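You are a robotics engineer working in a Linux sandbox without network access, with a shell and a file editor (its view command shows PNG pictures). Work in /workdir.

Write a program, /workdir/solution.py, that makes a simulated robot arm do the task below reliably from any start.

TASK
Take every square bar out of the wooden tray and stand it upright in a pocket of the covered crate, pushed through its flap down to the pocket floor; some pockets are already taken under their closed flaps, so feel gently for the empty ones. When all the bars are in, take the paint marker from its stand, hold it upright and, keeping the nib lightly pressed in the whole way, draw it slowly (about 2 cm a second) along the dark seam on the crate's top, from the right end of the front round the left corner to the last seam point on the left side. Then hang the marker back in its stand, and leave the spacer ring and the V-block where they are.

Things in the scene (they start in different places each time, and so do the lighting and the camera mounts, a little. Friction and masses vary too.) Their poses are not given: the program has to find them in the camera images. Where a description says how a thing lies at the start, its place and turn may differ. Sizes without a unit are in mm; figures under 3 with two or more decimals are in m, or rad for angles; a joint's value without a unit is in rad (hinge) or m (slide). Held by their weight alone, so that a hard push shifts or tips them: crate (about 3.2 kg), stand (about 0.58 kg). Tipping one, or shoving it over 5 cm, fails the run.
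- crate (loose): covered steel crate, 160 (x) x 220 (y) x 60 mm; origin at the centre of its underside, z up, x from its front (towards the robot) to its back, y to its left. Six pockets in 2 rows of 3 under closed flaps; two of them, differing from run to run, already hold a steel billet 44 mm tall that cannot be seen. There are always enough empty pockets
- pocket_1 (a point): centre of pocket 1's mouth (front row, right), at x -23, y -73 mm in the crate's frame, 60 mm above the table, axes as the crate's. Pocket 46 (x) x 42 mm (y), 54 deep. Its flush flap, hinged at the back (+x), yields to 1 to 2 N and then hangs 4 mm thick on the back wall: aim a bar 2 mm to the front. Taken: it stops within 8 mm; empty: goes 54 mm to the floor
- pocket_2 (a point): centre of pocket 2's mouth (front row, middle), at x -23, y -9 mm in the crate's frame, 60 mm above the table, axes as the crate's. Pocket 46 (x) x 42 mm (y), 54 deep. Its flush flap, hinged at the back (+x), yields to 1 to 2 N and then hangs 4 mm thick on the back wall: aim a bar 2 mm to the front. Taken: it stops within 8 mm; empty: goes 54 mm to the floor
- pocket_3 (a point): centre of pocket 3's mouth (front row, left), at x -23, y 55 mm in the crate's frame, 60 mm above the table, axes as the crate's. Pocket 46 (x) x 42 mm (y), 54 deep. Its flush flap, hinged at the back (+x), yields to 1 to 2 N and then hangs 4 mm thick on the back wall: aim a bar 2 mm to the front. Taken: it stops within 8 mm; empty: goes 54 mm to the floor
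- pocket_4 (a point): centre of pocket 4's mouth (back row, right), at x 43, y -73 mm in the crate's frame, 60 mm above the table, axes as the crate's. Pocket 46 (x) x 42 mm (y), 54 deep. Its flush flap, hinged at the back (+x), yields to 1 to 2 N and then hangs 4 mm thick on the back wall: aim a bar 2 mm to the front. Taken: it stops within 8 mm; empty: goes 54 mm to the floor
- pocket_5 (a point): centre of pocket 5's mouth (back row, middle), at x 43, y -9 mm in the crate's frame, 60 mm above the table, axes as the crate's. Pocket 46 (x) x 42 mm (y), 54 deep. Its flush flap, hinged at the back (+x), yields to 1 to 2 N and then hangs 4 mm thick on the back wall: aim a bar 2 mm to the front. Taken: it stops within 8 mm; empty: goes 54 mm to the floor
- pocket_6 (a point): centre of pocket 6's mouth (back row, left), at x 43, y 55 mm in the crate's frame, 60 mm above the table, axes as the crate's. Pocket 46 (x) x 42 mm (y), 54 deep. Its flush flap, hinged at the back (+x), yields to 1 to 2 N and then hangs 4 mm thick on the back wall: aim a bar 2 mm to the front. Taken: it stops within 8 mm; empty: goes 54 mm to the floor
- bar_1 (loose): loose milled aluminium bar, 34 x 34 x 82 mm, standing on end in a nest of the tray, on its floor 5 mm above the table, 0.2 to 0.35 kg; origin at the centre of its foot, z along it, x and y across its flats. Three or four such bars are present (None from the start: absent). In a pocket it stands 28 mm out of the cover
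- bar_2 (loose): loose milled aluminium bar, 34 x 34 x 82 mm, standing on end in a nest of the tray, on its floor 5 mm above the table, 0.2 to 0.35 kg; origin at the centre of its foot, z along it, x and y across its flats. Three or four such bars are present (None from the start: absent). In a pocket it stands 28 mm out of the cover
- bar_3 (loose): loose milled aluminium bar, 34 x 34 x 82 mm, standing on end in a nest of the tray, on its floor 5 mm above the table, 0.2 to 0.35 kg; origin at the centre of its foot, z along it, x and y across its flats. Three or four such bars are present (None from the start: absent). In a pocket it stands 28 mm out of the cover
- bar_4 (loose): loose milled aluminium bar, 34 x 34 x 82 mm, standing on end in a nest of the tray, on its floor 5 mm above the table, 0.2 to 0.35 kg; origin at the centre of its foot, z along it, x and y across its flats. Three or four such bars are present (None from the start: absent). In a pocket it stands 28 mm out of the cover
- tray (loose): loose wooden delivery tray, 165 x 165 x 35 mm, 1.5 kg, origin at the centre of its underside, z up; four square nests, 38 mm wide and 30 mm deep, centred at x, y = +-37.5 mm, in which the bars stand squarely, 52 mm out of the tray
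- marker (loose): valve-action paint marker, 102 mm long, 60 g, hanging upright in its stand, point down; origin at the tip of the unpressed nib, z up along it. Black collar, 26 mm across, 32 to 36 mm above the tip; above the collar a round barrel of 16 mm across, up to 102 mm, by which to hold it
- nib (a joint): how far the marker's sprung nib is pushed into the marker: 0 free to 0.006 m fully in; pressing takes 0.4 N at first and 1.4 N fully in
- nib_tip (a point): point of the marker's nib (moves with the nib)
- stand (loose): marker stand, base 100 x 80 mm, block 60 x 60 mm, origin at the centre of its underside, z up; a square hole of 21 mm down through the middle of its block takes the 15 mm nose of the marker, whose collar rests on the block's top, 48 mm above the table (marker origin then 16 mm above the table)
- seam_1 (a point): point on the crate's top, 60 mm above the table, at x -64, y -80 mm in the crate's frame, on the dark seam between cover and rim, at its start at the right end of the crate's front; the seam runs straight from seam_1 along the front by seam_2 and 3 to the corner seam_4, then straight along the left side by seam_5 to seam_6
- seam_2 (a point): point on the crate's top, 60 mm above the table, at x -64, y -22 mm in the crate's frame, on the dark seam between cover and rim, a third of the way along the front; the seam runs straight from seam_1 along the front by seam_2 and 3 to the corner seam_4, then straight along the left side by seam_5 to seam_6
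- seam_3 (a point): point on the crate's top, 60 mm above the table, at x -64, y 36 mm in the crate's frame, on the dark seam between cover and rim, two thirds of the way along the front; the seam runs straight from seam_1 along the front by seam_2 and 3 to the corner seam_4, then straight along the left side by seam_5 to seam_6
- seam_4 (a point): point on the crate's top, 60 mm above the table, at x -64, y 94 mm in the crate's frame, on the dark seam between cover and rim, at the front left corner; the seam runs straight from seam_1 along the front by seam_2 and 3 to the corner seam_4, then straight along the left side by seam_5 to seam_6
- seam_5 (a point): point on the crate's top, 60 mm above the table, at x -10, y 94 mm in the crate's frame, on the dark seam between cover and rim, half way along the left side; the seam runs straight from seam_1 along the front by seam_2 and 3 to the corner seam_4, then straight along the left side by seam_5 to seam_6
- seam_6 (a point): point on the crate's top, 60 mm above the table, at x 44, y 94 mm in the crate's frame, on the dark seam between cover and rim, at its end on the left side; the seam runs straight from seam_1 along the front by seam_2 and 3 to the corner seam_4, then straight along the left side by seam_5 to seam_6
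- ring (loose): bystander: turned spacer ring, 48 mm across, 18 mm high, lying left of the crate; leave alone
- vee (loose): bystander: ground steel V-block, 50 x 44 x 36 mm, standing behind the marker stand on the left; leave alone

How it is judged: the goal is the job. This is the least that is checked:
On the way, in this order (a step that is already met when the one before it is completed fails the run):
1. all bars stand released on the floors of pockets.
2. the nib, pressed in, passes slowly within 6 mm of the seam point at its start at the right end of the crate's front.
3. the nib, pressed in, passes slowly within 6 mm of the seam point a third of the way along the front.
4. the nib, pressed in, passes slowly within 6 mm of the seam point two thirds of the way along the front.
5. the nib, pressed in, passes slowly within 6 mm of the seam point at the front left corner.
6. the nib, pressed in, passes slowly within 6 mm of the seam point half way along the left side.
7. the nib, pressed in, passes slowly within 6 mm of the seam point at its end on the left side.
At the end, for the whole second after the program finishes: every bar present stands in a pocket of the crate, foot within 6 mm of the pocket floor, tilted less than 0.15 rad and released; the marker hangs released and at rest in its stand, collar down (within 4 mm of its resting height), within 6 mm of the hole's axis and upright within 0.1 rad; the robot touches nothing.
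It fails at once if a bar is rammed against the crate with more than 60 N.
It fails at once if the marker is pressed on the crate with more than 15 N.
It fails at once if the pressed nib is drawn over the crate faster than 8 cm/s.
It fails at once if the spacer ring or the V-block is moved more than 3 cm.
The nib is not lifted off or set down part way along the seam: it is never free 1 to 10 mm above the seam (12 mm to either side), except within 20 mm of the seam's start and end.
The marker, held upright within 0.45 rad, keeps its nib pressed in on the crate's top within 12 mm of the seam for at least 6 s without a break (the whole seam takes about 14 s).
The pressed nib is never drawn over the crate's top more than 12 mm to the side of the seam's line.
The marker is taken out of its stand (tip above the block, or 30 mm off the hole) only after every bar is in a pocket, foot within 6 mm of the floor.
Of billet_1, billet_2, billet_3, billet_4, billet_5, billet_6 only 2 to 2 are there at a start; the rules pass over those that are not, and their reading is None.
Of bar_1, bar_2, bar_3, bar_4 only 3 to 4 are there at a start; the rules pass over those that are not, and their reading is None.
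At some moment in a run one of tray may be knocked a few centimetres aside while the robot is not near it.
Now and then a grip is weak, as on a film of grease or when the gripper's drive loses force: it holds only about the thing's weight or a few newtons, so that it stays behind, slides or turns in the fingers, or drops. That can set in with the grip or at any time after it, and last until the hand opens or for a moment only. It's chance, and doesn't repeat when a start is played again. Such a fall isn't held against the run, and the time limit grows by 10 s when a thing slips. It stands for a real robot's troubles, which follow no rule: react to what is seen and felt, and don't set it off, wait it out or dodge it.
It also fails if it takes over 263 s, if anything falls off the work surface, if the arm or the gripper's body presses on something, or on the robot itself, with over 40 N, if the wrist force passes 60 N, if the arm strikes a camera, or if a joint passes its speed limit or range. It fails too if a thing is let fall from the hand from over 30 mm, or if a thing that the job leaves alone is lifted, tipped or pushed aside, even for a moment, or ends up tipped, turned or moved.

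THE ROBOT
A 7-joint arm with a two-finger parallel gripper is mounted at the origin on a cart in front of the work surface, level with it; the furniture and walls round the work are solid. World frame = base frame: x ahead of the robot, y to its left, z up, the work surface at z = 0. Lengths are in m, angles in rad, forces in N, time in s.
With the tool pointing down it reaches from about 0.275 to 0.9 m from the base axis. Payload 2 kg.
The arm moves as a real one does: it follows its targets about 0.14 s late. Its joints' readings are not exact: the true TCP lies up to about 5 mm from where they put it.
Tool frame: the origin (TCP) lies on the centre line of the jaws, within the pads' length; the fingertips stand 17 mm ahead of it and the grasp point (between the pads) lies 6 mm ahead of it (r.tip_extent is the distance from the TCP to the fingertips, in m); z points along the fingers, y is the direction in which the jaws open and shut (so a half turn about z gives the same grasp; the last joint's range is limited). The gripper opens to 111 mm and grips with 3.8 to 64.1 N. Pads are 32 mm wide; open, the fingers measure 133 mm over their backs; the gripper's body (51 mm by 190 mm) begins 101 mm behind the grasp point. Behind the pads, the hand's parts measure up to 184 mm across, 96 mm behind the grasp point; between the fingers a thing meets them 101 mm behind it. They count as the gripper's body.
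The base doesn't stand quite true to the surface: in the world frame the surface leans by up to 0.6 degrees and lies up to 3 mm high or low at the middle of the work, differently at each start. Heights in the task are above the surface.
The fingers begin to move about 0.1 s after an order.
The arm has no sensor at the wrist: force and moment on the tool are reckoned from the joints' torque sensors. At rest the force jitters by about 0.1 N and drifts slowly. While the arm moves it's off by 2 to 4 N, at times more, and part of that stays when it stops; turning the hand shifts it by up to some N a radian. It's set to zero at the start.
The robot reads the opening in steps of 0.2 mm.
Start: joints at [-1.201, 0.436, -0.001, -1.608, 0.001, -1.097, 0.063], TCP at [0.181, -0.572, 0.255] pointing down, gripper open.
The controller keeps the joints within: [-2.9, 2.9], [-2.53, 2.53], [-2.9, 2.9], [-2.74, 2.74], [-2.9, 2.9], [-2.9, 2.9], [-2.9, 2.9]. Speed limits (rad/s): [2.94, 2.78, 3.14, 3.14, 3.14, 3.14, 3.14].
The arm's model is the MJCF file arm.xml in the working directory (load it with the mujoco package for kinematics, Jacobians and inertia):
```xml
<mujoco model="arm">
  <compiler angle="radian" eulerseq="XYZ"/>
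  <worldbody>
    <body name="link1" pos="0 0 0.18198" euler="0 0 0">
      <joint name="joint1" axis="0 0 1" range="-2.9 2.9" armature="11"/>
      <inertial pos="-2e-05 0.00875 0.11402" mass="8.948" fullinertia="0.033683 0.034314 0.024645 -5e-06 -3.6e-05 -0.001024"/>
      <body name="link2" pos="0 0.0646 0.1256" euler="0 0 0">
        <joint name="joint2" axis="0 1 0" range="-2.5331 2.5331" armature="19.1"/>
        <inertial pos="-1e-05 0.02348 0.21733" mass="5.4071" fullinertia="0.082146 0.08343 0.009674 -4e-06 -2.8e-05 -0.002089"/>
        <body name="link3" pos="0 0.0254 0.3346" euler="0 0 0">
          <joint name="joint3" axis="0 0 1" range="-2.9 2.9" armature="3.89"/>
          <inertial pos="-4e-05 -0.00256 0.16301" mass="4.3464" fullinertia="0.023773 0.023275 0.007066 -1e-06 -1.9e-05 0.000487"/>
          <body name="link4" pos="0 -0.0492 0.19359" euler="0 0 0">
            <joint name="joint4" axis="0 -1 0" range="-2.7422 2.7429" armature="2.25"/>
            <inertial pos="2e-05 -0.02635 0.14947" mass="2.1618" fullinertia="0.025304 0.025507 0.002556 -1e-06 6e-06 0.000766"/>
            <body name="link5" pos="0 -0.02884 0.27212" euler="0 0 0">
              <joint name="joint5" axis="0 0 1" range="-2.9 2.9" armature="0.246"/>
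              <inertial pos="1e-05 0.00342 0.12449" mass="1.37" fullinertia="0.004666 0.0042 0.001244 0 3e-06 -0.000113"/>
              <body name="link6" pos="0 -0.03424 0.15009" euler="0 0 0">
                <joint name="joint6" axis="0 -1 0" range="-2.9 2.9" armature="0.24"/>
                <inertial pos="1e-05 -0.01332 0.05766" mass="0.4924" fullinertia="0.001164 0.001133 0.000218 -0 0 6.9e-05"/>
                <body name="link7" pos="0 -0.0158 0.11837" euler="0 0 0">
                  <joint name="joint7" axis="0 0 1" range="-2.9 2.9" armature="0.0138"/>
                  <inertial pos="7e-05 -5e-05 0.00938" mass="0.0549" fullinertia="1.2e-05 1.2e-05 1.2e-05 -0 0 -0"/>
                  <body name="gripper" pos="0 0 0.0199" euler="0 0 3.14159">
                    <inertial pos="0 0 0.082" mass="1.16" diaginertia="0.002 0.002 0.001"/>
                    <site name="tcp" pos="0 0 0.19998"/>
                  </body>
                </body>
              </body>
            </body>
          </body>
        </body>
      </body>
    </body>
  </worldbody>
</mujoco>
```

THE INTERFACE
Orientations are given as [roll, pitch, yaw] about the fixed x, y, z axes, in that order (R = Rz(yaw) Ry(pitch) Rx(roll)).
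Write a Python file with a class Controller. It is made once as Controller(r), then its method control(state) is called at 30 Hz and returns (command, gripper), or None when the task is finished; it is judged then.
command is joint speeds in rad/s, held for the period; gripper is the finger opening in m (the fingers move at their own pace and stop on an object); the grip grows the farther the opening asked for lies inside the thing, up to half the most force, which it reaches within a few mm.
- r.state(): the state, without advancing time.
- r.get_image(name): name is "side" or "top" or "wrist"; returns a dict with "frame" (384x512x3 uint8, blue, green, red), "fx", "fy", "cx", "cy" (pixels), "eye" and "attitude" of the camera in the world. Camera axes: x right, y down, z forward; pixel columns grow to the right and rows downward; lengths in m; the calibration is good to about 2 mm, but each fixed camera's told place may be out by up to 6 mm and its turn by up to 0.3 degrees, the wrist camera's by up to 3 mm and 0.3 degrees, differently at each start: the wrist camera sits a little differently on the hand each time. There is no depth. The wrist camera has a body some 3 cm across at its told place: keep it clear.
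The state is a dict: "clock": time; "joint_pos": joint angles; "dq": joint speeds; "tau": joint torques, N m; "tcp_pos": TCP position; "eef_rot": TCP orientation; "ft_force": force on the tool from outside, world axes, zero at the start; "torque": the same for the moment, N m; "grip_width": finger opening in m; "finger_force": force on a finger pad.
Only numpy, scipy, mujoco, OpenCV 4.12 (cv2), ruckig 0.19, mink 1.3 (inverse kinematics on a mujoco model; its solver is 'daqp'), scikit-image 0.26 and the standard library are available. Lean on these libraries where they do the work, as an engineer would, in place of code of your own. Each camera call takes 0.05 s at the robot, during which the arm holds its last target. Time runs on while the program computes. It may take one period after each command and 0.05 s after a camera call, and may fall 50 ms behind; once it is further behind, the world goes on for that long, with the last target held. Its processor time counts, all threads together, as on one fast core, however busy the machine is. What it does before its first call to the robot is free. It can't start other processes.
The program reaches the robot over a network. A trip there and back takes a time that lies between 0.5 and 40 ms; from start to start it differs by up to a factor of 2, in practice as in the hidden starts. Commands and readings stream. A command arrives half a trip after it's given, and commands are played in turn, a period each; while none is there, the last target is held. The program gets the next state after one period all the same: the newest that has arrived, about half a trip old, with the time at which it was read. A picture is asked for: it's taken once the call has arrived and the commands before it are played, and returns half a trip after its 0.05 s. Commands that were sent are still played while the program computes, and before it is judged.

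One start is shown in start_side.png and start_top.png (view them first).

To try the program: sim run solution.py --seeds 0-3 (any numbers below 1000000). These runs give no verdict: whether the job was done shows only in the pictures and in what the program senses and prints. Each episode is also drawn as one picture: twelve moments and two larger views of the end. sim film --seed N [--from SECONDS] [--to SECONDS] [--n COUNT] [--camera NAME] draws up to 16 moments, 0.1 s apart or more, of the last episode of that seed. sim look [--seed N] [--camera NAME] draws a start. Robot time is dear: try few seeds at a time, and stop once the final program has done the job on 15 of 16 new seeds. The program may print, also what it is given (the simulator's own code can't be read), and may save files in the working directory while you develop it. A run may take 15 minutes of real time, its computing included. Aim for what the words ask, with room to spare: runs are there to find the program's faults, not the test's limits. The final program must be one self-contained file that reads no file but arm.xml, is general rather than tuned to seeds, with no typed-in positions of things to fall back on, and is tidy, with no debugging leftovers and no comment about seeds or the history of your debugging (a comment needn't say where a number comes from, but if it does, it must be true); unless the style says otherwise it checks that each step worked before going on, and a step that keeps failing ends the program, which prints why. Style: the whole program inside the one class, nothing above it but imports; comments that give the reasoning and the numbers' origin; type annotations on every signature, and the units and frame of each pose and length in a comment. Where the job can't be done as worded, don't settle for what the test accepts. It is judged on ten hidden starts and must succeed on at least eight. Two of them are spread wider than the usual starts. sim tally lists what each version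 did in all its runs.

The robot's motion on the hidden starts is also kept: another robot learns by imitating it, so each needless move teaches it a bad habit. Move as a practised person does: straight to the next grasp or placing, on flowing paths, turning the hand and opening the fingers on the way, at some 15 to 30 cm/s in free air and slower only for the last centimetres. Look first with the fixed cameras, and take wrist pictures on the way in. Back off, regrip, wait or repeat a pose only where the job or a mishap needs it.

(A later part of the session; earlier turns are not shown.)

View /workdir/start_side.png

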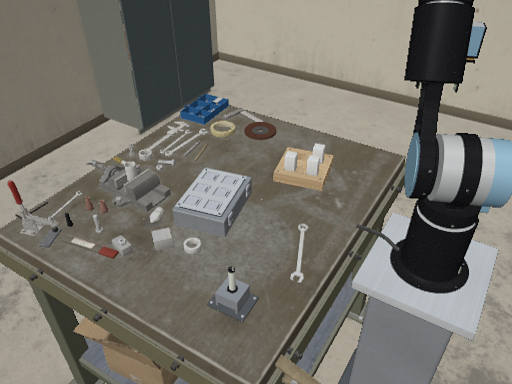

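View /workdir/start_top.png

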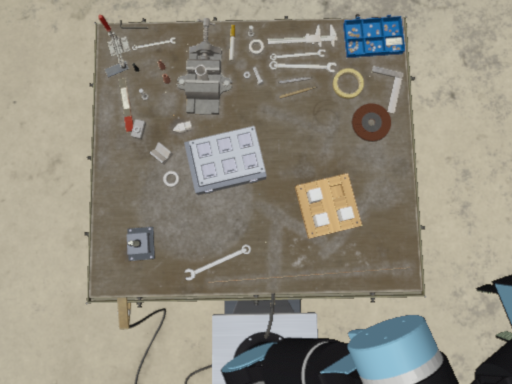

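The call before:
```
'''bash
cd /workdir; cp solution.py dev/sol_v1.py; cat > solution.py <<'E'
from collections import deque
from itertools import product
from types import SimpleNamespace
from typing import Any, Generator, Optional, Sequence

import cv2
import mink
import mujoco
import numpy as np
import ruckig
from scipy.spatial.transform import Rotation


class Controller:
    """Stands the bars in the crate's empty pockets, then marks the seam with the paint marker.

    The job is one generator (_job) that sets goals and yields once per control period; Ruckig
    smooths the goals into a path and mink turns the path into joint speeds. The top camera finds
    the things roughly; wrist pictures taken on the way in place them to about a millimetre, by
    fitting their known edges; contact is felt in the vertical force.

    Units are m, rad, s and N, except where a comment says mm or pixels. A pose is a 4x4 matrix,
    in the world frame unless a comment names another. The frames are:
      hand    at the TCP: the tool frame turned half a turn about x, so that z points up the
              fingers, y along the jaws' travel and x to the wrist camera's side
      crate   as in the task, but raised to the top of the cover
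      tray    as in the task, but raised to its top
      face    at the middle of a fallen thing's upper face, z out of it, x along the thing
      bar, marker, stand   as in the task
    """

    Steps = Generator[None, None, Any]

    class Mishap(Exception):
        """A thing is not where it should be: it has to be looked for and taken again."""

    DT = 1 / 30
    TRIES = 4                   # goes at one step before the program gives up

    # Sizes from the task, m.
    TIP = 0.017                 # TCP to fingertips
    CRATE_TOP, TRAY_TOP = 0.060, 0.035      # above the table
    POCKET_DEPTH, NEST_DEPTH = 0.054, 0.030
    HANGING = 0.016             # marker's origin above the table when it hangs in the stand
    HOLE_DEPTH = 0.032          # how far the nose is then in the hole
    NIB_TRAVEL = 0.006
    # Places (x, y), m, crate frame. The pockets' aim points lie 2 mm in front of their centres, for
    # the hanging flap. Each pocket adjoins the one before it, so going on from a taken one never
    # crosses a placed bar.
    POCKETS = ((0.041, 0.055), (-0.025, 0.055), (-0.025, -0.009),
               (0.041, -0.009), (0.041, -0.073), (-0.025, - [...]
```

        raise RuntimeError("a fallen bar cannot be stood up")

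    def _fetch_marker(self) -> Steps:
        """Get the stray marker back into its stand."""
        found = yield from self._find(self.marker)
        if found is not None:
            yield from self._take_fallen(self.marker, *found)
            yaw = max(self._side_yaws(self.stand[:2, 3]),
                      key=lambda yaw: self._room(self._hanging(yaw) @ np.linalg.inv(self.held), 0.016, False))
            yield from self._hang_marker(yaw)

    def _find(self, thing: SimpleNamespace) -> Steps:
        """Look round the hand for a stray thing: (posture, face pose), or None if it hangs in the stand."""
        # A thing dropped on the move flies on about as far as the hand takes to stop.
        x, y, yaw, _ = np.add(self.across.goal.current_position, 0.2 * np.array(self.across.goal.current_velocity))
        self._steer(self._pose(x, y) @ self._level(self._goal() * np.c_[np.ones((4, 3)), np.zeros(4)], yaw)
                    if False else self._pose(x, y, pitch=self.across.goal.current_position[3], yaw=yaw))
        # First from close by, then from higher up, then further back (m), where the gripper hid it.
        for height, back in ((0.19, 0.0), (0.30, 0.0), (0.30, 0.14)):
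            self._climb(height)
            yield from self._rise_past(0.17)
            self.opening = 0.1              # takes the fingers out of the picture's middle
            inward = max(1 - back / np.hypot(x, y), 0.33 / np.hypot(x, y))
            self._steer(self._pose(x * inward, y * inward, yaw=np.arctan2(y, x) if back else yaw))
            yield from self._settle()
            yield from self._wait(0.3)      # for the thing to come to rest
            view = self._picture()
            if thing is self.marker and self._see_hanging_marker(view) is not None:
                return None
            found = self._see_fallen(view, thing)
            if found is not None:
                return found
        raise RuntimeError(f"the {thing.name} cannot be found")

    def _take_fallen(self, thing: SimpleNamespace, posture: SimpleNamespace, face: np.ndarray) -> Steps:
        """Grip a thing whose upper face is at a pose, after a second look from close by."""
        hand, pose, width = self._choose_grasp(thing, face @ posture.origin)
        self.opening = width + 0.018
        self._steer(hand)
        yield from self._close_in(0.03)
        self._climb(max(hand[2, 3] + 0.05, 0.125), 0.12)
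        yield from self._close_in(0.003)
        closer, share = self._fit(self._picture(), posture.edges, face, posture.spread, 8, self._known_bars())
        if share > 0.6:
            hand, pose, width = self._choose_grasp(thing, closer @ posture.origin, self._yaw(hand))
        self.opening = width + 0.018
        self._steer(hand)
        yield from self._close_in(0.002)
        yield from self._sink(hand[2, 3] + 0.035, 0.1, 0.025)
        stages = [(hand[2, 3] + 0.007, 0.025), (hand[2, 3], self.FEEL)]
        touch = yield from self._press(stages, np.median(self.forces) + self.TOUCH)
        if touch is not None:
            if touch > hand[2, 3] + 0.009:
                raise self.Mishap(f"the fingers met something on the way to the {thing.name}")
            # The fingertips are on whatever it lies on, which gives its height better than the camera.
            pose[2, 3] += touch - hand[2, 3] - 0.002
            hand[2, 3] = touch + 0.001
            self._climb(hand[2, 3])
        yield from self._grip(thing, width, np.linalg.inv(hand) @ pose)

    def _choose_grasp(self, thing: SimpleNamespace, pose: np.ndarray,
                      yaw: Optional[float] = None) -> tuple[np.ndarray, np.ndarray, float]:
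        """Best (hand pose, thing's pose, width in m) for a thing at a pose, near a world yaw if given.

        A thing within 45 degrees of upright is taken along its axis. One that lies is taken with the
        hand at 60 degrees to its axis: the hand then leans 30 degrees to pick it up and 60 degrees to
        stand it up, and the gripper's body stays off the table both times.
        """
        middle = pose @ self._pose(z=thing.length / 2)
        wanted = np.arctan2(middle[1, 3], middle[0, 3]) if yaw is None else yaw
        options = []
        for flip, turn in product(thing.flips, np.arange(4) * np.pi / 2):
            frame = middle @ self._pose(roll=flip) @ self._pose(yaw=turn)
            if abs(frame[2, 1]) > 0.6 or frame[2, 2] < -0.2:
                continue                    # the jaws must close about level, on the upper end
            pitch = self._pitch(frame)
            squared = self._pose(*frame[:3, 3], pitch=pitch, yaw=self._yaw(frame)) @ self._pose(z=-thing.length / 2)
            if abs(pitch) < np.pi / 4:
                options.append((0.0, squared @ self._pose(z=thing.grip), squared, thing.width))
                continue
            hand = squared @ self._pose(z=thing.side_grip, pitch=-np.clip(pitch, -np.pi / 3, np.pi / 3))
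            hand[2, 3] += thing.side_lift
            # With a negative pitch the camera would end up underneath the hand.
            options.append((1.0 * (pitch < 0), hand, squared, thing.width))
            if thing is self.bar and abs(frame[2, 2]) < 0.2:
                # Tight against a wall there is no room for a finger: take it by its ends instead.
                hand = self._pose(*frame[:2, 3], frame[2, 3] + thing.side_lift, yaw=self._yaw(frame) + np.pi / 2)
                options.append((3.0, hand, squared, thing.length))
        if not options:
            raise RuntimeError(f"the {thing.name} lies so that it cannot be gripped")

        def cost(option: tuple) -> float:
            """One for each mm of room that is missing, and a half for each rad of turning."""
            penalty, hand, _, width = option
            turning = abs(self._nearest(self._yaw(hand), wanted, 2 * np.pi) - wanted)
            room = self._room(self._pose(z=0.006) @ hand, width + 0.018, thing is self.bar)
            return penalty + 1000 * max(0.0, 0.003 - room) + 0.5 * turning

        return min(options, key=cost)[1:]

    def _set_aside(self) -> Steps:
        """Put the held bar down on a bare spot: on end, or lying if it is held by its ends."""
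        by_ends = abs(self.held[1, 2]) > 0.9
        # Pose of the bar, in a level frame on the table that is turned like the hand.
        rest = self._pose(z=self.bar.width / 2 + self.bar.side_lift) @ self.held if by_ends else np.eye(4)
        hands = (self._pose(*spot, self._table(), yaw=yaw) @ rest @ np.linalg.inv(self.held)
                 for spot in self._bare_spots() for yaw in self._side_yaws(spot))
        hand = next((hand for hand in hands if self._room(hand, 0.1, True) > 0.025), None)
        if hand is None:
            raise RuntimeError("there is no bare spot on which to stand a fallen bar")
        self._climb(self.CARRY + self.bar.grip)
        yield from self._rise_past(self.CRUISE)
        self._steer(hand)
        yield from self._close_in(0.01)
        # The arm's readings and the table's lean leave the height some 8 mm unsure.
        yield from self._sink(hand[2, 3] + 0.012, 0.15, 0.012)
        yield from self._press([(hand[2, 3] - 0.012, 0.012)], np.median(self.forces) + self.TOUCH)
        yield from self._release(self.opening + 0.028)

    @staticmethod
    def _side_yaws(place: np.ndarray) -> np.ndarray:
        """World yaws (rad) at which the hand can lean far over at a place (m, world frame).

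        They lie across the line from the base: leaning along it would straighten the wrist.
        """
        return np.arctan2(place[1], place[0]) + np.radians([90, -90, 115, -115])

    def _bare_spots(self) -> np.ndarray:
        """Places (x, y in m, world frame) with 6 cm of bare table round them, the nearest first."""
        cell = 0.005
        x, y = np.mgrid[0.2:0.9:cell, -0.6:0.6:cell]
        plan, _ = self._plan(self.overview, np.dstack([x, y, np.full_like(x, self._table())]))
        # The table's stains differ from its usual colour by less than 45 levels; things by more.
        bare = np.abs(plan - np.median(plan, axis=(0, 1))).max(axis=2) < 45
        room = cell * cv2.distanceTransform(bare.astype(np.uint8), cv2.DIST_L2, 5)
        good = (room > 0.06) & (np.abs(np.hypot(x, y) - 0.52) < 0.12)       # in easy reach
        spots = np.c_[x[::3, ::3][good[::3, ::3]], y[::3, ::3][good[::3, ::3]]]
        return spots[np.argsort(np.linalg.norm(spots - self.state["tcp_pos"][:2], axis=1))]

    def _room(self, hand: np.ndarray, opening: float, mind_stand: bool) -> float:
        """Least distance (m, negative inside) from the hand, at a pose and opening (m), to the things."""
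        half = 500 * opening                # mm; the outline below is in mm, hand frame
        fingers = [self._box((-16, 0, 16), (-half - back, half + back), (z,))
                   for back, z in ((0, -17), (11, -17), (20, 20), (30, 60))]
        body = self._box((-26, 26), (-95, -48, 0, 48, 95), (95, 150))
        camera = self._box((50, 80), (-20, 20), (165, 195))
        points = np.vstack([*fingers, body, camera]) @ hand[:3, :3].T + hand[:3, 3]
        blocks = [(self.crate, self.crate_box), (self.tray, self.tray_box), *self._known_bars()]
        if mind_stand:
            blocks.append((self.stand, self.stand_box))
        room = np.inf
        for pose, corners in blocks:
            local = (points - pose[:3, 3]) @ pose[:3, :3]
            outside = np.maximum(corners.min(axis=0) - local, local - corners.max(axis=0))
            room = min(room, outside.max(axis=1).min())
        return room

    # ------------------------------------------------------------------ finding the things

    def _survey(self) -> None:
        """Calibrate the wrist camera on the fingers and find the things with the top camera."""
        top, wrist = self._picture("top"), self._picture()
        self.overview = top
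        self.told_mount = np.linalg.inv(self._hand()) @ wrist.camera
        # The camera may sit 3 mm and 0.3 degrees off; where it shows the fingertips tells how.
        spread = (0.003, 0.003, 0.002, self.HELD_STILL, self.HELD_STILL, 0.003)
        seen, share = self._fit(wrist, self.finger_edges, self._hand(), spread, 8)
        self.mount = np.linalg.inv(seen) @ wrist.camera if share > 0.6 else self.told_mount

        def anywhere(name: str, look: tuple, height: float, yaws: np.ndarray, cell: float) -> np.ndarray:
            """Pose of a thing within the arm's reach, at a height (m, world frame) and yaws (degrees)."""
            score, pose = self._search(top, look, (0.55, 0.0, height), (0.33, 0.55), np.radians(yaws), cell)[0]
            if score < 0.4:
                raise RuntimeError(f"the top camera does not show the {name}")
            return pose

        self.tray = anywhere("tray", self.tray_look, self.TRAY_TOP, np.arange(-45, 45, 5), 0.004)
        crate = anywhere("crate", self.crate_look, self.CRATE_TOP, np.arange(-75, 76, 6), 0.005)
        self.crate, _ = self._fit(top, self.crate_edges, crate, self._upright(0.01, self.HELD_STILL), 3)
        self._hide(top.clear, top, self.crate, self.crate_box)      # its rim has the stand's colour
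        stand = anywhere("stand", self.stand_look, self.stand_look_height, np.arange(-90, 90, 10), 0.004)
        self.stand = stand @ self._pose(z=-self.stand_look_height)
        top.clear[:] = 1

        for x, y in self.NESTS:
            # Where a bar's top would be, aluminium shows about as much blue as red, wood 0.6 of it.
            pixel = self._project(top, self.tray, np.array([x, y, self.bar.length - self.NEST_DEPTH]))
            blue, _, red = cv2.getRectSubPix(top.frame, (3, 3), tuple(pixel)).mean(axis=(0, 1))
            if blue > 0.78 * red:
                self.nests.append((x, y))
        if len(self.nests) < 3:
            raise RuntimeError("the top camera shows fewer than three bars in the tray")

    def _table(self) -> float:
        """Height of the table near the crate, m, world frame."""
        return self.crate[2, 3] - self.CRATE_TOP

    def _known_bars(self) -> list[tuple[np.ndarray, np.ndarray]]:
        """(pose, corners) of the bars that stand in the crate or wait in the tray."""
        return [(bar, self.bar.box) for bar in self.placed + [self._in_nest(nest) for nest in self.nests]]

    def _in_the_way(self, view: SimpleNamespace) -> list[tuple[np.ndarray, np.ndarray]]:
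        """(pose, corners) of what may hide the crate or the stand in a wrist view."""
        held = [] if self.held is None else [(view.hand @ self.held, self.thing.box)]
        return [(bar, self.bar.box) for bar in self.placed] + held

    def _see_tray(self, view: SimpleNamespace) -> None:
        yaws = self._yaw(self.tray) + np.radians(np.arange(-20, 21, 4))
        score, tray = self._search(view, self.tray_look, self.tray[:3, 3], (0.075, 0.075), yaws, 0.003)[0]
        # A half-hidden tray is matched up to 1 cm off, and the fit to the bar reaches that far.
        if score > 0.4 and np.linalg.norm((tray - self.tray)[:2, 3]) > 0.01:
            self.tray = tray

    def _see_crate(self, view: SimpleNamespace, reach: int) -> bool:
        """Update the crate's pose, looking `reach` pixels round it and then 4 cm; True if it is seen."""
        spread, hidden = (0.01, 0.01, 0.003, 0.004, 0.004, 0.05), self._in_the_way(view)
        pose, share = self._fit(view, self.crate_edges, self.crate, spread, reach, hidden)
        if share < 0.65:
            yaws = self._yaw(self.crate) + np.radians(np.arange(-9, 10, 3))
            _, guess = self._search(view, self.crate_look, self.crate[:3, 3], (0.04, 0.04), yaws, 0.004)[0]
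            pose, share = self._fit(view, self.crate_edges, guess, spread, 10, hidden)
        if share >= 0.65:
            self.crate = pose
        return share >= 0.65

    def _see_stand(self, view: SimpleNamespace, reach: int) -> bool:
        """Update the stand's pose, looking `reach` pixels round it and then 3 cm; True if it is seen."""
        spread, hidden = self._upright(0.005, 0.002), self._in_the_way(view)
        pose, share = self._fit(view, self.stand_edges, self.stand, spread, reach, hidden)
        if share < 0.75:
            yaws = self._yaw(self.stand) + np.radians(np.arange(-15, 16, 5))
            centre = self.stand[:3, 3] + (0, 0, self.stand_look_height)
            _, guess = self._search(view, self.stand_look, centre, (0.03, 0.03), yaws, 0.002)[0]
            pose, share = self._fit(view, self.stand_edges, guess @ self._pose(z=-self.stand_look_height),
                                    spread, 12, hidden)
        if share >= 0.75:
            self.stand = pose
        return share >= 0.75

    def _see_hanging_marker(self, view: SimpleNamespace) -> Optional[np.ndarray]:
        """Pose of the marker if a wrist view from above the stand shows it hanging there."""
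        grip = self._pose(z=self.marker.grip)
        spread = (0.003, 0.002, self.HELD_STILL, 0.01, 0.02, self.HELD_STILL)
        pose, share = self._fit(view, self.marker.held_edges, self._hanging(self._yaw(view.hand)) @ grip, spread, 5)
        return pose @ np.linalg.inv(grip) if share > 0.65 else None

    def _see_held(self, view: SimpleNamespace) -> bool:
        """Update the held thing's pose in the hand; True if it has slid or turned in the fingers."""
        between_pads = SimpleNamespace(**{**vars(view), "clear": np.ones_like(view.clear)})
        grip = self._pose(z=self.thing.grip)
        # The pads leave it free to slide and to turn about the jaws' axis, nothing else.
        spread = (self.thing.sideways, 0.0007, 0.008, self.HELD_STILL, 0.08, self.HELD_STILL)
        fits = []
        for pitch in (0.0, -0.12, 0.12, -0.25, 0.25, -0.4, 0.4):
            guess = view.hand @ self._pose(pitch=pitch) @ self.held @ grip
            fits.append(self._fit(between_pads, self.thing.held_edges, guess, spread, 20))
            if fits[-1][1] > 0.72:
                break
        pose, share = max(fits, key=lambda fit: fit[1])
        if share < 0.55:
            return False
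        held = np.linalg.inv(view.hand) @ pose @ np.linalg.inv(grip)
        slid = np.linalg.norm((held - self.held)[:3, 3]) > self.thing.slip
        # A bar's fit is good to 1 mm; the marker's is not better than what the grasp tells.
        if slid or self.thing is self.bar:
            self.held = held
        return slid

    def _see_fallen(self, view: SimpleNamespace,
                    thing: SimpleNamespace) -> Optional[tuple[SimpleNamespace, np.ndarray]]:
        """(posture, face pose) of a thing that stands, lies or leans on the table, tray or crate."""
        for pose, corners in self._known_bars():
            self._hide(view.clear, view, pose, corners)
        grey = view.frame.mean(axis=2)
        white = np.percentile(grey, 99.8)
        best, found = 0.0, None
        supports = ((0.0, self.table_colour), (self.TRAY_TOP, self.tray_colour), (self.CRATE_TOP, self.cover_colour))
        for posture, (level, colour) in product(thing.postures, supports):
            centre = (*view.camera[:2, 3], self._table() + level + posture.height)
            look = (posture.half, colour, posture.patches)
            for _, guess in self._search(view, look, centre, (0.24, 0.24), posture.yaws, 0.003, 3):
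                # Leaning, it has one end on the support and the other raised.
                for tilt in posture.tilts:
                    leaning = guess @ self._pose(z=abs(np.sin(tilt)) * thing.length / 3, pitch=tilt)
                    face, share = self._fit(view, posture.edges, leaning, posture.spread, 6)
                    pose = face @ posture.origin
                    lowest = (thing.box @ pose[2, :3]).min() + pose[2, 3]
                    # Flaps and tools can have a like outline, but the upper face is the whitest thing in view.
                    middle = self._project(view, face, np.zeros(3))
                    whiteness = min(1.0, cv2.getRectSubPix(grey, (5, 5), tuple(middle)).mean() / white)
                    sound = share > 0.7 and whiteness > 0.8 and -0.012 < lowest - self._table() < 0.075
                    if sound and share + 2 * whiteness > best + 0.02:
                        best, found = share + 2 * whiteness, (posture, face)
        return found

    # ------------------------------------------------------------------ what the things look like

    def _build_models(self) -> None:
        """Edges, boxes and looks. Arguments here are in mm, each in its own thing's frame.

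        Sizes are the task's; those marked 'seen' were measured in wrist pictures. A look is
        (half size in m, surrounding colour, patches of (x0, x1, y0, y1, colour)), with colours as
        (grey, red minus blue), typical of the cameras' pictures.
        """
        self.table_colour, self.tray_colour, self.cover_colour = (105, 30), (200, 90), (205, 0)
        white, black = (240, 5), (50, 0)

        flaps = [(1000 * x + 2, 1000 * y) for x, y in self.POCKETS]
        seam = [(1000 * x, 1000 * y, 0) for x, y in self.SEAM]
        self.crate_edges = np.vstack(       # seen: a gap of 43 x 40 round each flap, and its handle
            [self._line(a, b, self.LINE, 4) for a, b in zip(seam, seam[1:])]
            + [self._rectangle(0, 0, 0, 160, 220, self.BRIGHT, 6)]
            + [self._rectangle(x, y, 0, 43, 40, self.LINE, 5) for x, y in flaps]
            + [self._line((x - 15.2, y - 10, 0), (x - 15.2, y + 10, 0), self.LINE, 4) for x, y in flaps])
        self.crate_box = self._box((-86, 80), (-110, 110), (-60, 0))        # seen: latches on the front
        self.crate_look = (0.135, self.table_colour,
                           [(-80, 80, -110, 110, (140, -12)), (-64, 80, -110, 94, self.cover_colour)]
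                           + [(x - 22, x + 22, y - 20, y + 20, (175, -5)) for x, y in flaps])

        self.tray_box = self._box((-83, 83), (-83, 83), (-35, 0))
        self.tray_look = (0.115, self.table_colour, [(-82, 82, -82, 82, self.tray_colour)])

        self.stand_edges = self._rectangle(0, 0, 48, 60, 60, self.BRIGHT, 3)
        self.stand_box = self._box((-30, 30), (-30, 30), (0, 118))          # block and marker
        self.stand_look_height = 0.035      # m, stand frame: between its base and its block's top
        self.stand_look = (0.07, self.table_colour, [
            (-50, 50, -40, 40, (95, -15)), (-30, 30, -30, 30, (140, -15)), (-11, 11, -11, 11, (70, 0))])

        self.finger_edges = np.vstack(      # the open fingers' tips; seen: 30.6 across their ends
            [self._line((-s * 15.3, s * 55.5, -17), (s * 15.3, s * 55.5, -17), self.DARK, 2) for s in (-1, 1)]
            + [self._line((15.3, y, -17), (15.3, y + 9.5, -17), self.DARK, 1) for y in (-65, 55.5)])

        # Postures of a stray thing. Edges and patches are in the face frame, as is `origin`, the
        # thing's pose; `height` (m) is the face's above the support; `tilts` (rad) are leans to try.
        leans = (0.0, -0.4, 0.4, -0.75, 0.75)
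        bar_on_end = SimpleNamespace(
            on_end=True, height=0.082, origin=self._pose(z=-0.082), tilts=(0.0,),
            spread=(0.005, 0.005, 0.006, 0.08, 0.08, 0.2), yaws=np.radians(np.arange(0, 90, 10)),
            edges=self._rectangle(0, 0, 0, 34, 34, self.BRIGHT, 2), half=0.027, patches=[(-17, 17, -17, 17, white)])
        bar_lying = SimpleNamespace(
            on_end=False, height=0.034, origin=self._pose(-0.041, 0, -0.017, pitch=np.pi / 2), tilts=leans,
            spread=(0.005, 0.005, 0.006, 0.02, 0.1, 0.2), yaws=np.radians(np.arange(0, 180, 8)),
            edges=self._rectangle(0, 0, 0, 82, 34, self.BRIGHT, 3), half=0.051, patches=[(-41, 41, -17, 17, white)])
        marker_lying = SimpleNamespace(     # seen: nib to 9, taper to 18, black cap from 97
            on_end=False, height=0.011, origin=self._pose(-0.051, pitch=np.pi / 2), tilts=leans,
            spread=(0.005, 0.005, 0.002, self.HELD_STILL, 0.03, 0.2), yaws=np.radians(np.arange(0, 360, 8)),
            edges=np.vstack([self._line((-13, y, 0), (45, y, 0), self.ANY, 4) for y in (-8, 8)]
                            + [self._line((-33, y, 0), (-19, y, 0), self.ANY, 3) for y in (-7.5, 7.5)]
                            + [self._line((-17, -8, 10), (-17, 8, 10), self.LINE, 1),
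                               self._line((46, -7, 7), (46, 7, 7), self.BRIGHT, 1)]),
            half=0.06, patches=[(-51, -42, -3, 3, black), (-39, 46, -8, 8, white),
                                (-19, -15, -13, 13, black), (46, 51, -8, 8, black)])

        # Lengths below are in m. `grip` is the TCP's place on the thing's axis, and `held_edges`
        # are measured from there. `side_grip` and `side_lift` (above the axis) are the same for
        # one that lies: the leaning pads' corner is 23 mm under the TCP. `slip` is the least shift
        # in the fingers that the camera can be trusted on, `sideways` the spread along the pads.
        self.bar = SimpleNamespace(
            name="bar", width=0.034, length=0.082, flips=(0.0, np.pi), postures=(bar_on_end, bar_lying),
            grip=0.077,                     # the fingertips stop 6 mm above the cover
            side_grip=0.05, side_lift=0.012, slip=0.004, sideways=0.004,
            box=self._box((-17, 17), (-17, 17), (0, 82)),
            top=self._rectangle(0, 0, 82, 34, 34, self.BRIGHT, 2),
            held_edges=np.vstack([self._rectangle(0, 0, 5, 34, 34, self.BRIGHT, 2),
                                  self._line((17, -17, -77), (17, 17, -77), self.ANY, 2)]
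                                 + [self._line((17, y, -77), (17, y, -22), self.ANY, 5) for y in (-17, 17)]))
        self.marker = SimpleNamespace(
            name="marker", width=0.016, length=0.102, flips=(0.0,), postures=(marker_lying,),
            grip=0.075,                     # the pads' whole length lies on the barrel
            side_grip=0.07, side_lift=0.010, slip=0.005, sideways=0.001,
            box=self._box((-13, 13), (-13, 13), (0, 102)),
            # The collar's two rims and the cap's lower one; the cap's top glints too much to use.
            held_edges=np.vstack([self._arc(32 - 75, 13, 0.9, self.DARK), self._arc(36 - 75, 8, 1.15, self.BRIGHT),
                                  self._arc(96.5 - 75, 8, 1.15, self.DARK)]))

    @staticmethod
    def _line(a: Sequence[float], b: Sequence[float], kind: int, step: float) -> np.ndarray:
        """Edge points from a to b, `step` apart (mm, thing's frame): rows of (point in m, direction, kind)."""
        length = np.linalg.norm(np.subtract(b, a))
        direction = np.subtract(b, a) / length
        along = np.linspace(2.5, length - 2.5, max(2, int(length / step)))      # corners are blurred
        return np.c_[(a + along[:, None] * direction) / 1000, np.tile([*direction, kind], (len(along), 1))]

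    def _rectangle(self, x: float, y: float, z: float, a: float, b: float, kind: int, step: float) -> np.ndarray:
        """Edge points anticlockwise round a level a x b rectangle at (x, y, z); mm, thing's frame."""
        corners = [(x + i * a / 2, y + j * b / 2, z) for i, j in ((-1, -1), (1, -1), (1, 1), (-1, 1))]
        return np.vstack([self._line(corners[k - 1], corners[k], kind, step) for k in range(4)])

    @staticmethod
    def _arc(z: float, radius: float, half_angle: float, kind: int) -> np.ndarray:
        """Edge points on the camera's side of a ring round the z axis; mm and rad, thing's frame."""
        angle = np.linspace(-half_angle, half_angle, 13)
        cos, sin, one = np.cos(angle), np.sin(angle), np.ones(13)
        return np.c_[np.c_[radius * cos, radius * sin, z * one] / 1000, -sin, cos, 0 * one, kind * one]

    @staticmethod
    def _box(x: Sequence[float], y: Sequence[float], z: Sequence[float]) -> np.ndarray:
        """All points (m) with the given coordinates (mm, thing's frame)."""
        return np.array(list(product(x, y, z))) / 1000

    # ------------------------------------------------------------------ image processing

    def _picture(self, name: str = "wrist") -> SimpleNamespace:
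        """A view: the picture, the poses of camera and hand, and which pixels the hand leaves clear."""
        shot = self.r.get_image(name)
        frame = shot["frame"].astype(np.float32)
        view = SimpleNamespace(
            frame=frame, camera=self._pose(*shot["eye"], *shot["attitude"]), hand=None,
            focal=np.array([shot["fx"], shot["fy"]]), centre=np.array([shot["cx"], shot["cy"]]),
            clear=np.ones(frame.shape[:2], np.uint8),
            # Blue parts metal from wood and table best. With the gamma undone, blur does not make
            # bright things look larger.
            blue=cv2.GaussianBlur((frame[..., 0] / 255) ** 2.2, (0, 0), 0.6))
        if name == "wrist" and self.mount is not None:
            view.hand = view.camera @ np.linalg.inv(self.told_mount)
            view.camera = view.hand @ self.mount
            half = 500 * self.state["grip_width"]       # mm; the outlines below are in mm, hand frame
            for s in (-1, 1):
                self._hide(view.clear, view, view.hand, np.vstack([
                    self._box((-16, 16), (s * half, s * (half + 11)), (-17,)),
                    self._box((-16, 16), (s * half, s * (half + 37)), (90,))]))
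            # The gripper's body fills the picture from the edge of its rail downward.
            rail = self._project(view, view.hand, np.array([0.021, 0.0, 0.094]))[1]
            view.clear[int(rail) - 3:] = 0
        return view

    @staticmethod
    def _project(view: SimpleNamespace, pose: np.ndarray, points: np.ndarray) -> np.ndarray:
        """Pixels of points (m) given in the frame of a pose."""
        relative = np.linalg.inv(view.camera) @ pose
        seen = points @ relative[:3, :3].T + relative[:3, 3]
        return seen[..., :2] / np.maximum(seen[..., 2:], 0.01) * view.focal + view.centre

    def _hide(self, clear: np.ndarray, view: SimpleNamespace, pose: np.ndarray, corners: np.ndarray) -> None:
        """Blank in `clear` a body with corners (m) in the frame of a pose, and 2 pixels round it."""
        hull = cv2.convexHull(np.round(self._project(view, pose, corners)).astype(np.int32))
        cv2.fillConvexPoly(clear, hull, 0)
        cv2.polylines(clear, [hull], True, 0, 5)

    def _plan(self, view: SimpleNamespace, grid: np.ndarray) -> tuple[np.ndarray, np.ndarray]:
        """(grey, red minus blue) at a grid of points (m, world frame), and which of them are seen."""
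        pixels = self._project(view, np.eye(4), grid).astype(np.float32)
        colours = cv2.remap(view.frame, pixels, None, cv2.INTER_LINEAR)
        seen = cv2.remap(view.clear, pixels, None, cv2.INTER_NEAREST) > 0
        return np.dstack([colours.mean(axis=2), colours[..., 2] - colours[..., 0]]), seen

    def _search(self, view: SimpleNamespace, look: tuple, centre: Sequence[float], span: Sequence[float],
                yaws: np.ndarray, cell: float, count: int = 1) -> list[tuple[float, np.ndarray]]:
        """The best (correlation, pose) matches of a look in a level plane.

        The plane is searched in steps of `cell` within `span` (x, y) of `centre`, all m, world frame.
        """
        half, surround, patches = look
        n = round(half / cell)
        size = (2 * n + 1, 2 * n + 1)
        xs, ys = (c + cell * np.arange(-n - round(s / cell), n + round(s / cell) + 1) for c, s in zip(centre, span))
        x, y = np.meshgrid(xs, ys, indexing="ij")
        plan, seen = self._plan(view, np.dstack([x, y, np.full_like(x, centre[2])]))
        plan[~seen] = plan[seen].mean(axis=0) if seen.any() else 0      # neither for nor against
        u, v = np.mgrid[-n:n + 1, -n:n + 1] * cell * 1000
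        drawing = np.full((*size, 2), surround, np.float32)
        for x0, x1, y0, y1, colour in patches:
            drawing[(u >= x0) & (u <= x1) & (v >= y0) & (v <= y1)] = colour
        for image in (plan, drawing):
            image[..., 1] *= 2              # hue depends less on the lighting than grey does

        # Normalised by hand and matched a layer at a time, which OpenCV does much faster.
        variance = (cv2.blur(plan ** 2, size) - cv2.blur(plan, size) ** 2).sum(axis=2)[n:-n, n:-n]
        contrast = np.sqrt(np.maximum(variance, 100)) * size[0]         # 10 levels is mere texture
        layers = cv2.split(plan)
        scores, best_yaws = np.full_like(contrast, -1), np.zeros_like(contrast)
        for yaw in yaws:
            turn = cv2.getRotationMatrix2D((n, n), np.degrees(yaw), 1)
            template = cv2.warpAffine(drawing, turn, size, borderMode=cv2.BORDER_REPLICATE)
            template -= template.mean(axis=(0, 1))
            match = sum(cv2.matchTemplate(a, b, cv2.TM_CCORR) for a, b in zip(layers, cv2.split(template)))
            match /= contrast * np.linalg.norm(template)
            best_yaws[match > scores] = yaw
            scores = np.maximum(scores, match)
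        matches = []
        for _ in range(count):
            _, score, _, (j, i) = cv2.minMaxLoc(scores)
            matches.append((score, self._pose(xs[i + n], ys[j + n], centre[2], yaw=best_yaws[i, j])))
            cv2.circle(scores, (j, i), n, -1, -1)
        return matches

    def _upright(self, level: float, height: float) -> tuple:
        """Spreads for fitting a thing that stands upright: sideways and in height, m, its own frame."""
        return level, level, height, self.HELD_STILL, self.HELD_STILL, 0.1

    def _fit(self, view: SimpleNamespace, edges: np.ndarray, guess: np.ndarray, spread: Sequence[float],
             reach: int, hidden: Sequence[tuple] = ()) -> tuple[np.ndarray, float]:
        """Fit a thing's edges to a view: (its pose, the share of its visible edge points that agree).

        `spread` is how far the guessed pose may be out (m and rad, its own frame: x, y, z, roll,
        pitch, yaw), `reach` how many pixels to look round it, `hidden` the (pose, corners) in the way.
        """
        clear = view.clear.copy()
        for pose, corners in hidden:
            self._hide(clear, view, pose, corners)
        points, kind, rows = edges[:, :3], edges[:, 6:], np.arange(len(edges))
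        prior, shift = 1 / np.square(spread), np.zeros(6)
        for stage, span in enumerate((reach, 3, 2, 2)):
            # Sample the picture across each edge, every half pixel.
            pose = guess @ self._pose(*shift)
            pixels = self._project(view, pose, points)
            along = self._project(view, pose, points + 1e-3 * edges[:, 3:6]) - pixels
            normal = np.c_[along[:, 1], -along[:, 0]] / (np.linalg.norm(along, axis=1, keepdims=True) + 1e-9)
            offsets = np.arange(-span - 2, span + 2.1, 0.5)
            taps = (pixels[:, None] + offsets[:, None] * normal[:, None]).astype(np.float32)
            profile = cv2.remap(view.blue, taps, None, cv2.INTER_CUBIC)
            visible = cv2.remap(clear, pixels[None].astype(np.float32), None, cv2.INTER_NEAREST)[0] > 0
            step = profile[:, 6:-2] - profile[:, 2:-6]
            valley = (profile[:, 8:] + profile[:, :-8]) / 2 - profile[:, 4:-4]
            response = np.where(kind == self.LINE, valley, np.where(kind == self.ANY, np.abs(step), kind * step))
            # Pixels that each point moves across its edge, per m or rad of each freedom.
            slopes = np.stack([((self._project(view, guess @ self._pose(*(shift + 1e-5 * unit)), points) - pixels)
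                                * normal).sum(axis=1) / 1e-5 for unit in np.eye(6)], axis=1)

            if stage == 0:
                # All edges vote on the two least known shifts, so one strong wrong edge cannot win.
                axes = np.argsort(spread[:3])[1:]
                grid = np.mgrid[-span:span + 1, -span:span + 1].reshape(2, -1)
                grid = grid / (np.abs(slopes[:, axes]).max(axis=0)[:, None] + 1e-9)
                column = np.round(2 * (slopes[:, axes] @ grid + span)).astype(int).clip(0, 4 * span)
                votes = (np.sqrt(response.clip(0)) * visible[:, None])[rows[:, None], column].sum(axis=0)
                shift[axes] = grid[:, votes.argmax()]
                continue

            # Then Gauss-Newton steps to the response's peaks, good to half a pixel, with Cauchy weights.
            peak = response.argmax(axis=1).clip(1, response.shape[1] - 2)
            a, b, c = (response[rows, peak + k] for k in (-1, 0, 1))
            error = offsets[peak + 4] + (0.25 * (a - c) / np.minimum(a - 2 * b + c, -1e-9)).clip(-0.5, 0.5)
            found = visible & (b >= np.maximum(a, c)) & (b > 0.06 * profile.mean(axis=1))
            change = np.zeros(6)
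            for scale in (span / 2, span / 4, 0.4, 0.4):
                weight = found / 0.5 ** 2 / (1 + ((error - slopes @ change) / scale) ** 2)
                change = np.linalg.solve(slopes.T @ (slopes * weight[:, None]) + np.diag(prior),
                                         slopes.T @ (weight * error) - prior * shift)
            shift += change
        agree = found & (np.abs(error - slopes @ change) < 0.7)
        # A few points that happen to be visible prove little.
        return guess @ self._pose(*shift), agree.sum() / max(visible.sum(), 0.2 * len(edges), 35)

    # ------------------------------------------------------------------ motion

    def _planner(self, start: list[float], acceleration: list[float], jerk: list[float]) -> SimpleNamespace:
        """A Ruckig planner at rest at `start` (m and rad, world frame); `left` is its time to go, s."""
        n = len(start)
        goal = ruckig.InputParameter(n)
        goal.current_position = goal.target_position = start
        goal.max_velocity, goal.max_acceleration, goal.max_jerk = [self.FAST] * n, acceleration, jerk
        goal.synchronization = ruckig.Synchronization.Phase         # straight lines
        return SimpleNamespace(otg=ruckig.Ruckig(n, self.DT), goal=goal, out=ruckig.OutputParameter(n), left=0.0)

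    def _joint_speeds(self) -> np.ndarray:
        """Advance the path by one period and give the joint speeds (rad/s) that follow it."""
        for planner in (self.across, self.upward):
            planner.otg.update(planner.goal, planner.out)
            planner.out.pass_to_input(planner.goal)
            planner.left = max(0.0, planner.out.trajectory.duration - planner.out.time)
        self.tool_task.set_target(mink.SE3.from_matrix(self._goal() @ self._pose(roll=np.pi)))
        before = self.arm.q
        for _ in range(2):
            speeds = mink.solve_ik(self.arm, [self.tool_task, self.posture_task], self.DT, "daqp", 1e-6,
                                   limits=self.limits)
            self.arm.integrate_inplace(speeds, self.DT)
        return (self.arm.q - before) / self.DT

    def _hand(self) -> np.ndarray:
        """The hand's pose as the joints read."""
        return self._pose(*self.state["tcp_pos"], *self.state["eef_rot"]) @ self._pose(roll=np.pi)

    def _goal(self) -> np.ndarray:
        """The hand's pose as now commanded; the arm follows about 0.14 s behind."""
        x, y, yaw, pitch = self.across.goal.current_position
        return self._pose(x, y, self._height(), pitch=pitch, yaw=yaw)

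    def _height(self) -> float:
        """The TCP's height as now commanded, m, world frame."""
        return self.upward.goal.current_position[0]

    def _steer(self, hand: np.ndarray, speed: float = FAST) -> None:
        """Head for a hand pose, except for its height, at a speed (m/s)."""
        # The yaw nearest the line from the base keeps the last joint within its range.
        yaw = self._nearest(self._yaw(hand), np.arctan2(hand[1, 3], hand[0, 3]), 2 * np.pi)
        way = np.abs(hand[:2, 3] - self.across.goal.current_position[:2]) + 1e-9
        limit = speed * way.max() / np.linalg.norm(way)             # Ruckig limits each axis apart
        self.across.goal.target_position = [*hand[:2, 3], yaw, self._pitch(hand)]
        self.across.goal.max_velocity = [limit, limit, 1.1, 0.8]
        self.across.left = np.inf

    def _climb(self, z: float, speed: float = 0.2, end_speed: float = 0.0) -> None:
        """Head for a TCP height (m, world frame) at a speed, to pass it going down at another (m/s)."""
        self.upward.goal.target_position, self.upward.goal.target_velocity = [z], [-end_speed]
        self.upward.goal.max_velocity = [speed]
        self.upward.left = np.inf

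    def _wait(self, seconds: float) -> Steps:
        for _ in range(round(seconds / self.DT)):
            yield

    def _rise_past(self, z: float) -> Steps:
        """Go on until the commanded TCP height is above z (m, world frame)."""
        while self._height() < z and self.upward.left > 0:
            yield

    def _sink(self, z: float, speed: float, end_speed: float = 0.0) -> Steps:
        """Go down to a TCP height (m, world frame) at a speed, arriving with another (m/s)."""
        if end_speed and self._height() < z + 0.002:
            return                          # too low already to slow down in time without rising
        self._climb(z, speed, end_speed)
        while self.upward.left > 0:
            yield

    def _close_in(self, distance: float) -> Steps:
        """Go on until the TCP is within a level distance (m) of its goal, with little turning left."""
        overdue = 0.0
        while (np.linalg.norm(self.state["tcp_pos"][:2] - self.across.goal.target_position[:2]) > distance
               or np.abs(np.subtract(self.across.goal.target_position, self.across.goal.current_position)[2:]).max()
               > 5 * distance):             # 0.2 m from the TCP, 5 rad/m of turning is as much again
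            overdue += self.DT * (self.across.left == 0)
            if overdue > 3:
                raise RuntimeError("the arm does not reach its goal")
            yield

    def _settle(self) -> Steps:
        while self.across.left > 0 or self.upward.left > 0:
            yield

    def _press(self, stages: Sequence[tuple[float, float]], force: float, end_speed: float = 0.0) -> Steps:
        """Go down through stages of (TCP height in m, world frame; speed in m/s), feeling for contact.

        If the vertical force passes `force` (N), ease off and give the TCP's height then, else None.
        """
        next_speeds = [speed for _, speed in stages[1:]] + [end_speed]
        for (z, speed), next_speed in zip(stages, next_speeds):
            self._climb(z, speed, min(speed, next_speed))
            linger = 0 if next_speed else 6         # periods for the arm to catch up at the end
            while self.upward.left > 0 or linger > 0:
                linger -= self.upward.left == 0
                yield
                if self.state["ft_force"][2] > force:
                    self._climb(self.state["tcp_pos"][2], 0.1)
                    return self.state["tcp_pos"][2]
        return None

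    # ------------------------------------------------------------------ geometry

    @staticmethod
    def _pose(x: float = 0.0, y: float = 0.0, z: float = 0.0,
              roll: float = 0.0, pitch: float = 0.0, yaw: float = 0.0) -> np.ndarray:
        """The pose with a place (m) and a turn (rad, about fixed x, y, z) in its parent frame."""
        pose = np.eye(4)
        pose[:3, :3] = Rotation.from_euler("xyz", [roll, pitch, yaw]).as_matrix()
        pose[:3, 3] = x, y, z
        return pose

    @staticmethod
    def _yaw(pose: np.ndarray) -> float:
        """Heading of a pose (rad), taken from its y axis so that it holds at any pitch."""
        return float(np.arctan2(-pose[0, 1], pose[1, 1]))

    @staticmethod
    def _pitch(pose: np.ndarray) -> float:
        """Lean of a pose about its y axis, rad."""
        return float(np.arctan2(-pose[2, 0], pose[2, 2]))

    def _level(self, pose: np.ndarray, yaw: Optional[float] = None) -> np.ndarray:
        """An upright pose at the same place, with the same or a given yaw (rad, world frame)."""
        return self._pose(*pose[:3, 3], yaw=self._yaw(pose) if yaw is None else yaw)

    @staticmethod
    def _nearest(angle: float, wanted: float, period: float) -> float:
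        """The angle plus that whole number of periods which brings it nearest the wanted one, rad."""
        return angle + period * round((wanted - angle) / period)
E
python - <<'E'
s=open('/workdir/solution.py').read()
a=s.index("        x, y, yaw, _ = np.add(self.across");b=s.index("        # First from close by")
s=s[:a]+"""        path = self.across.goal
        x, y, yaw, pitch = np.add(path.current_position, 0.2 * np.array(path.current_velocity))
        self._steer(self._pose(x, y, pitch=pitch, yaw=yaw))
"""+s[b:]
open('/workdir/solution.py','w').write(s)
h=open('/workdir/dev/harness.py').read()
h=h.replace("s.flat.","s.across.").replace("nm=[k for k,v in vars(s).items() if v is edges]","nm=[k for k,v in vars(s).items() if v is edges]+[t.name+'.'+k for t in (s.bar,s.marker) for k,v in vars(t).items() if v is edges]\n        if not nm and o[1]<.7: return o")
h=h.replace("o[0],show(o[1])));return o","o[0][0],show(o[0][1])));return o").replace("s.note('press %s -> %s'%(a,o))","s.note('press %s -> %s'%(np.array(a[0])[:,0]*1e3,o and round(o*1e3,1)))")
open('/workdir/dev/harness.py','w').write(h)
E
cat > dev/run.py <<'E'
exec(open('/workdir/dev/harness.py').read())
class Controller(Logged): pass
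E
cat > dev/p4.py <<'E'
import sys;sys.path.insert(0,'dev')
from p3 import *
c,view,ims,txt,log=load('096600');c.crate=c._pose(.6585,.063,.06,yaw=.213);c.tray=c._pose(.4385,-.272,.035,yaw=.695)
v=view(4);print('rail',np.argmin(v.clear[:,256]));cv2.imwrite('pics/b.png',(v.frame*(.5+.5*v.clear[...,None])).astype('u1'))
c.nests=[n for n in c.nests if n[0]<0]
for k,th in ((4,c.bar),(5,c.bar),(10,c.bar),(11,c.bar),(17,c.marker),(18,c.marker),(4,c.marker),(10,c.marker),(11,c.marker),(14,c.bar),(15,c.bar),(2,c.marker)):
    t=time.process_time();f=c._see_fallen(view(k),th);t=time.process_time()-t
    print(k,th.name,'%.2f'%t,f and (f[0].on_end,show(f[1])))
    if f: g=c._choose_grasp(th,f[1]@f[0].origin);print('   grasp',show(g[0]),g[2])
print(c._bare_spots()[:5],len(c._bare_spots()))
for k in (14,15,17,18): c.stand=c._pose(.3927,.3739,.002,yaw=.24);print(k,c._see_hanging_marker(view(k)) is not None,c.txt[-1])
E
python dev/p4.py
```

View /workdir/pics/b.png

```text
rail 280
4 bar 0.84 (False, array([560.2, -25.6,  37.7,   0.3,   0.6, 106.2]))
   grasp [560.2 -25.8  32.7   0.    0.   16.2] 0.082
5 bar 0.90 (False, array([560.8, -24.9,  41.5,   0.5,   2.1, 106.6]))
   grasp [560.8 -25.6  36.5   0.    0.   16.5] 0.082
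10 bar 0.89 (False, array([558.9, -23.9,  36.1,   0.2,   0.5, 106.7]))
   grasp [558.9 -24.   31.1   0.    0.   16.7] 0.082
11 bar 0.98 (False, array([559.6, -22.6,  39.1,   0.5,  -1.3, 105.9]))
   grasp [559.3 -22.3  34.1   0.    0.   15.9] 0.082
17 marker 0.80 (False, array([ 700.8,   21.8,   11.4,    0. ,   -0.2, -165.7]))
   grasp [682.4  17.1  21.5  -0.  -29.8  14.3] 0.016
18 marker 0.75 None
4 marker 0.82 None
10 marker 0.80 None
11 marker 0.81 None
14 bar 0.83 (False, array([623.9, 118.4,  38.2,  -0. ,   0. ,  12.3]))
   grasp [623.9 118.4  33.2   0.    0.  -77.7] 0.082
15 bar 0.81 None
2 marker 0.84 None
[[ 0.3 -0.4]
 [ 0.3 -0.4]
 [ 0.4 -0.4]
 [ 0.3 -0.4]
 [ 0.3 -0.3]] 567
14 False 17.58 #15 fit ['marker.held_edges'] [392.5 374.3  93.    0.   -0.   13.9] q=0.29 d=[-0.1  0.5  0.   0.  -0.   0. ] hand [-21.2  73.5 -86.3   0.1  -0.1  -0. ]
15 True 18.00 #16 fit ['marker.held_edges'] [392.8 373.4  93.    0.4   0.9  13.2] q=0.92 d=[-0.1 -0.5  0.   0.4  0.9 -0. ] hand [ -3.4   4.9 -72.6   0.4   1.   -0. ]
17 False 22.14 #17 fit ['marker.held_edges'] [391.5 375.7  93.   -0.   -0.4  12.7] q=0.28 d=[-0.8  2.   0.  -0.  -0.4 -0. ] hand [ -42.5  147.3 -107.3   -0.    -0.4    0. ]
18 False 23.19 #18 fit ['marker.held_edges'] [392.3 374.2  93.    0.   -0.   12.8] q=0.23 d=[-0.3  0.3  0.   0.  -0.   0. ] hand [ -41.6  145.6 -207.3    0.     0.     0. ]
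```

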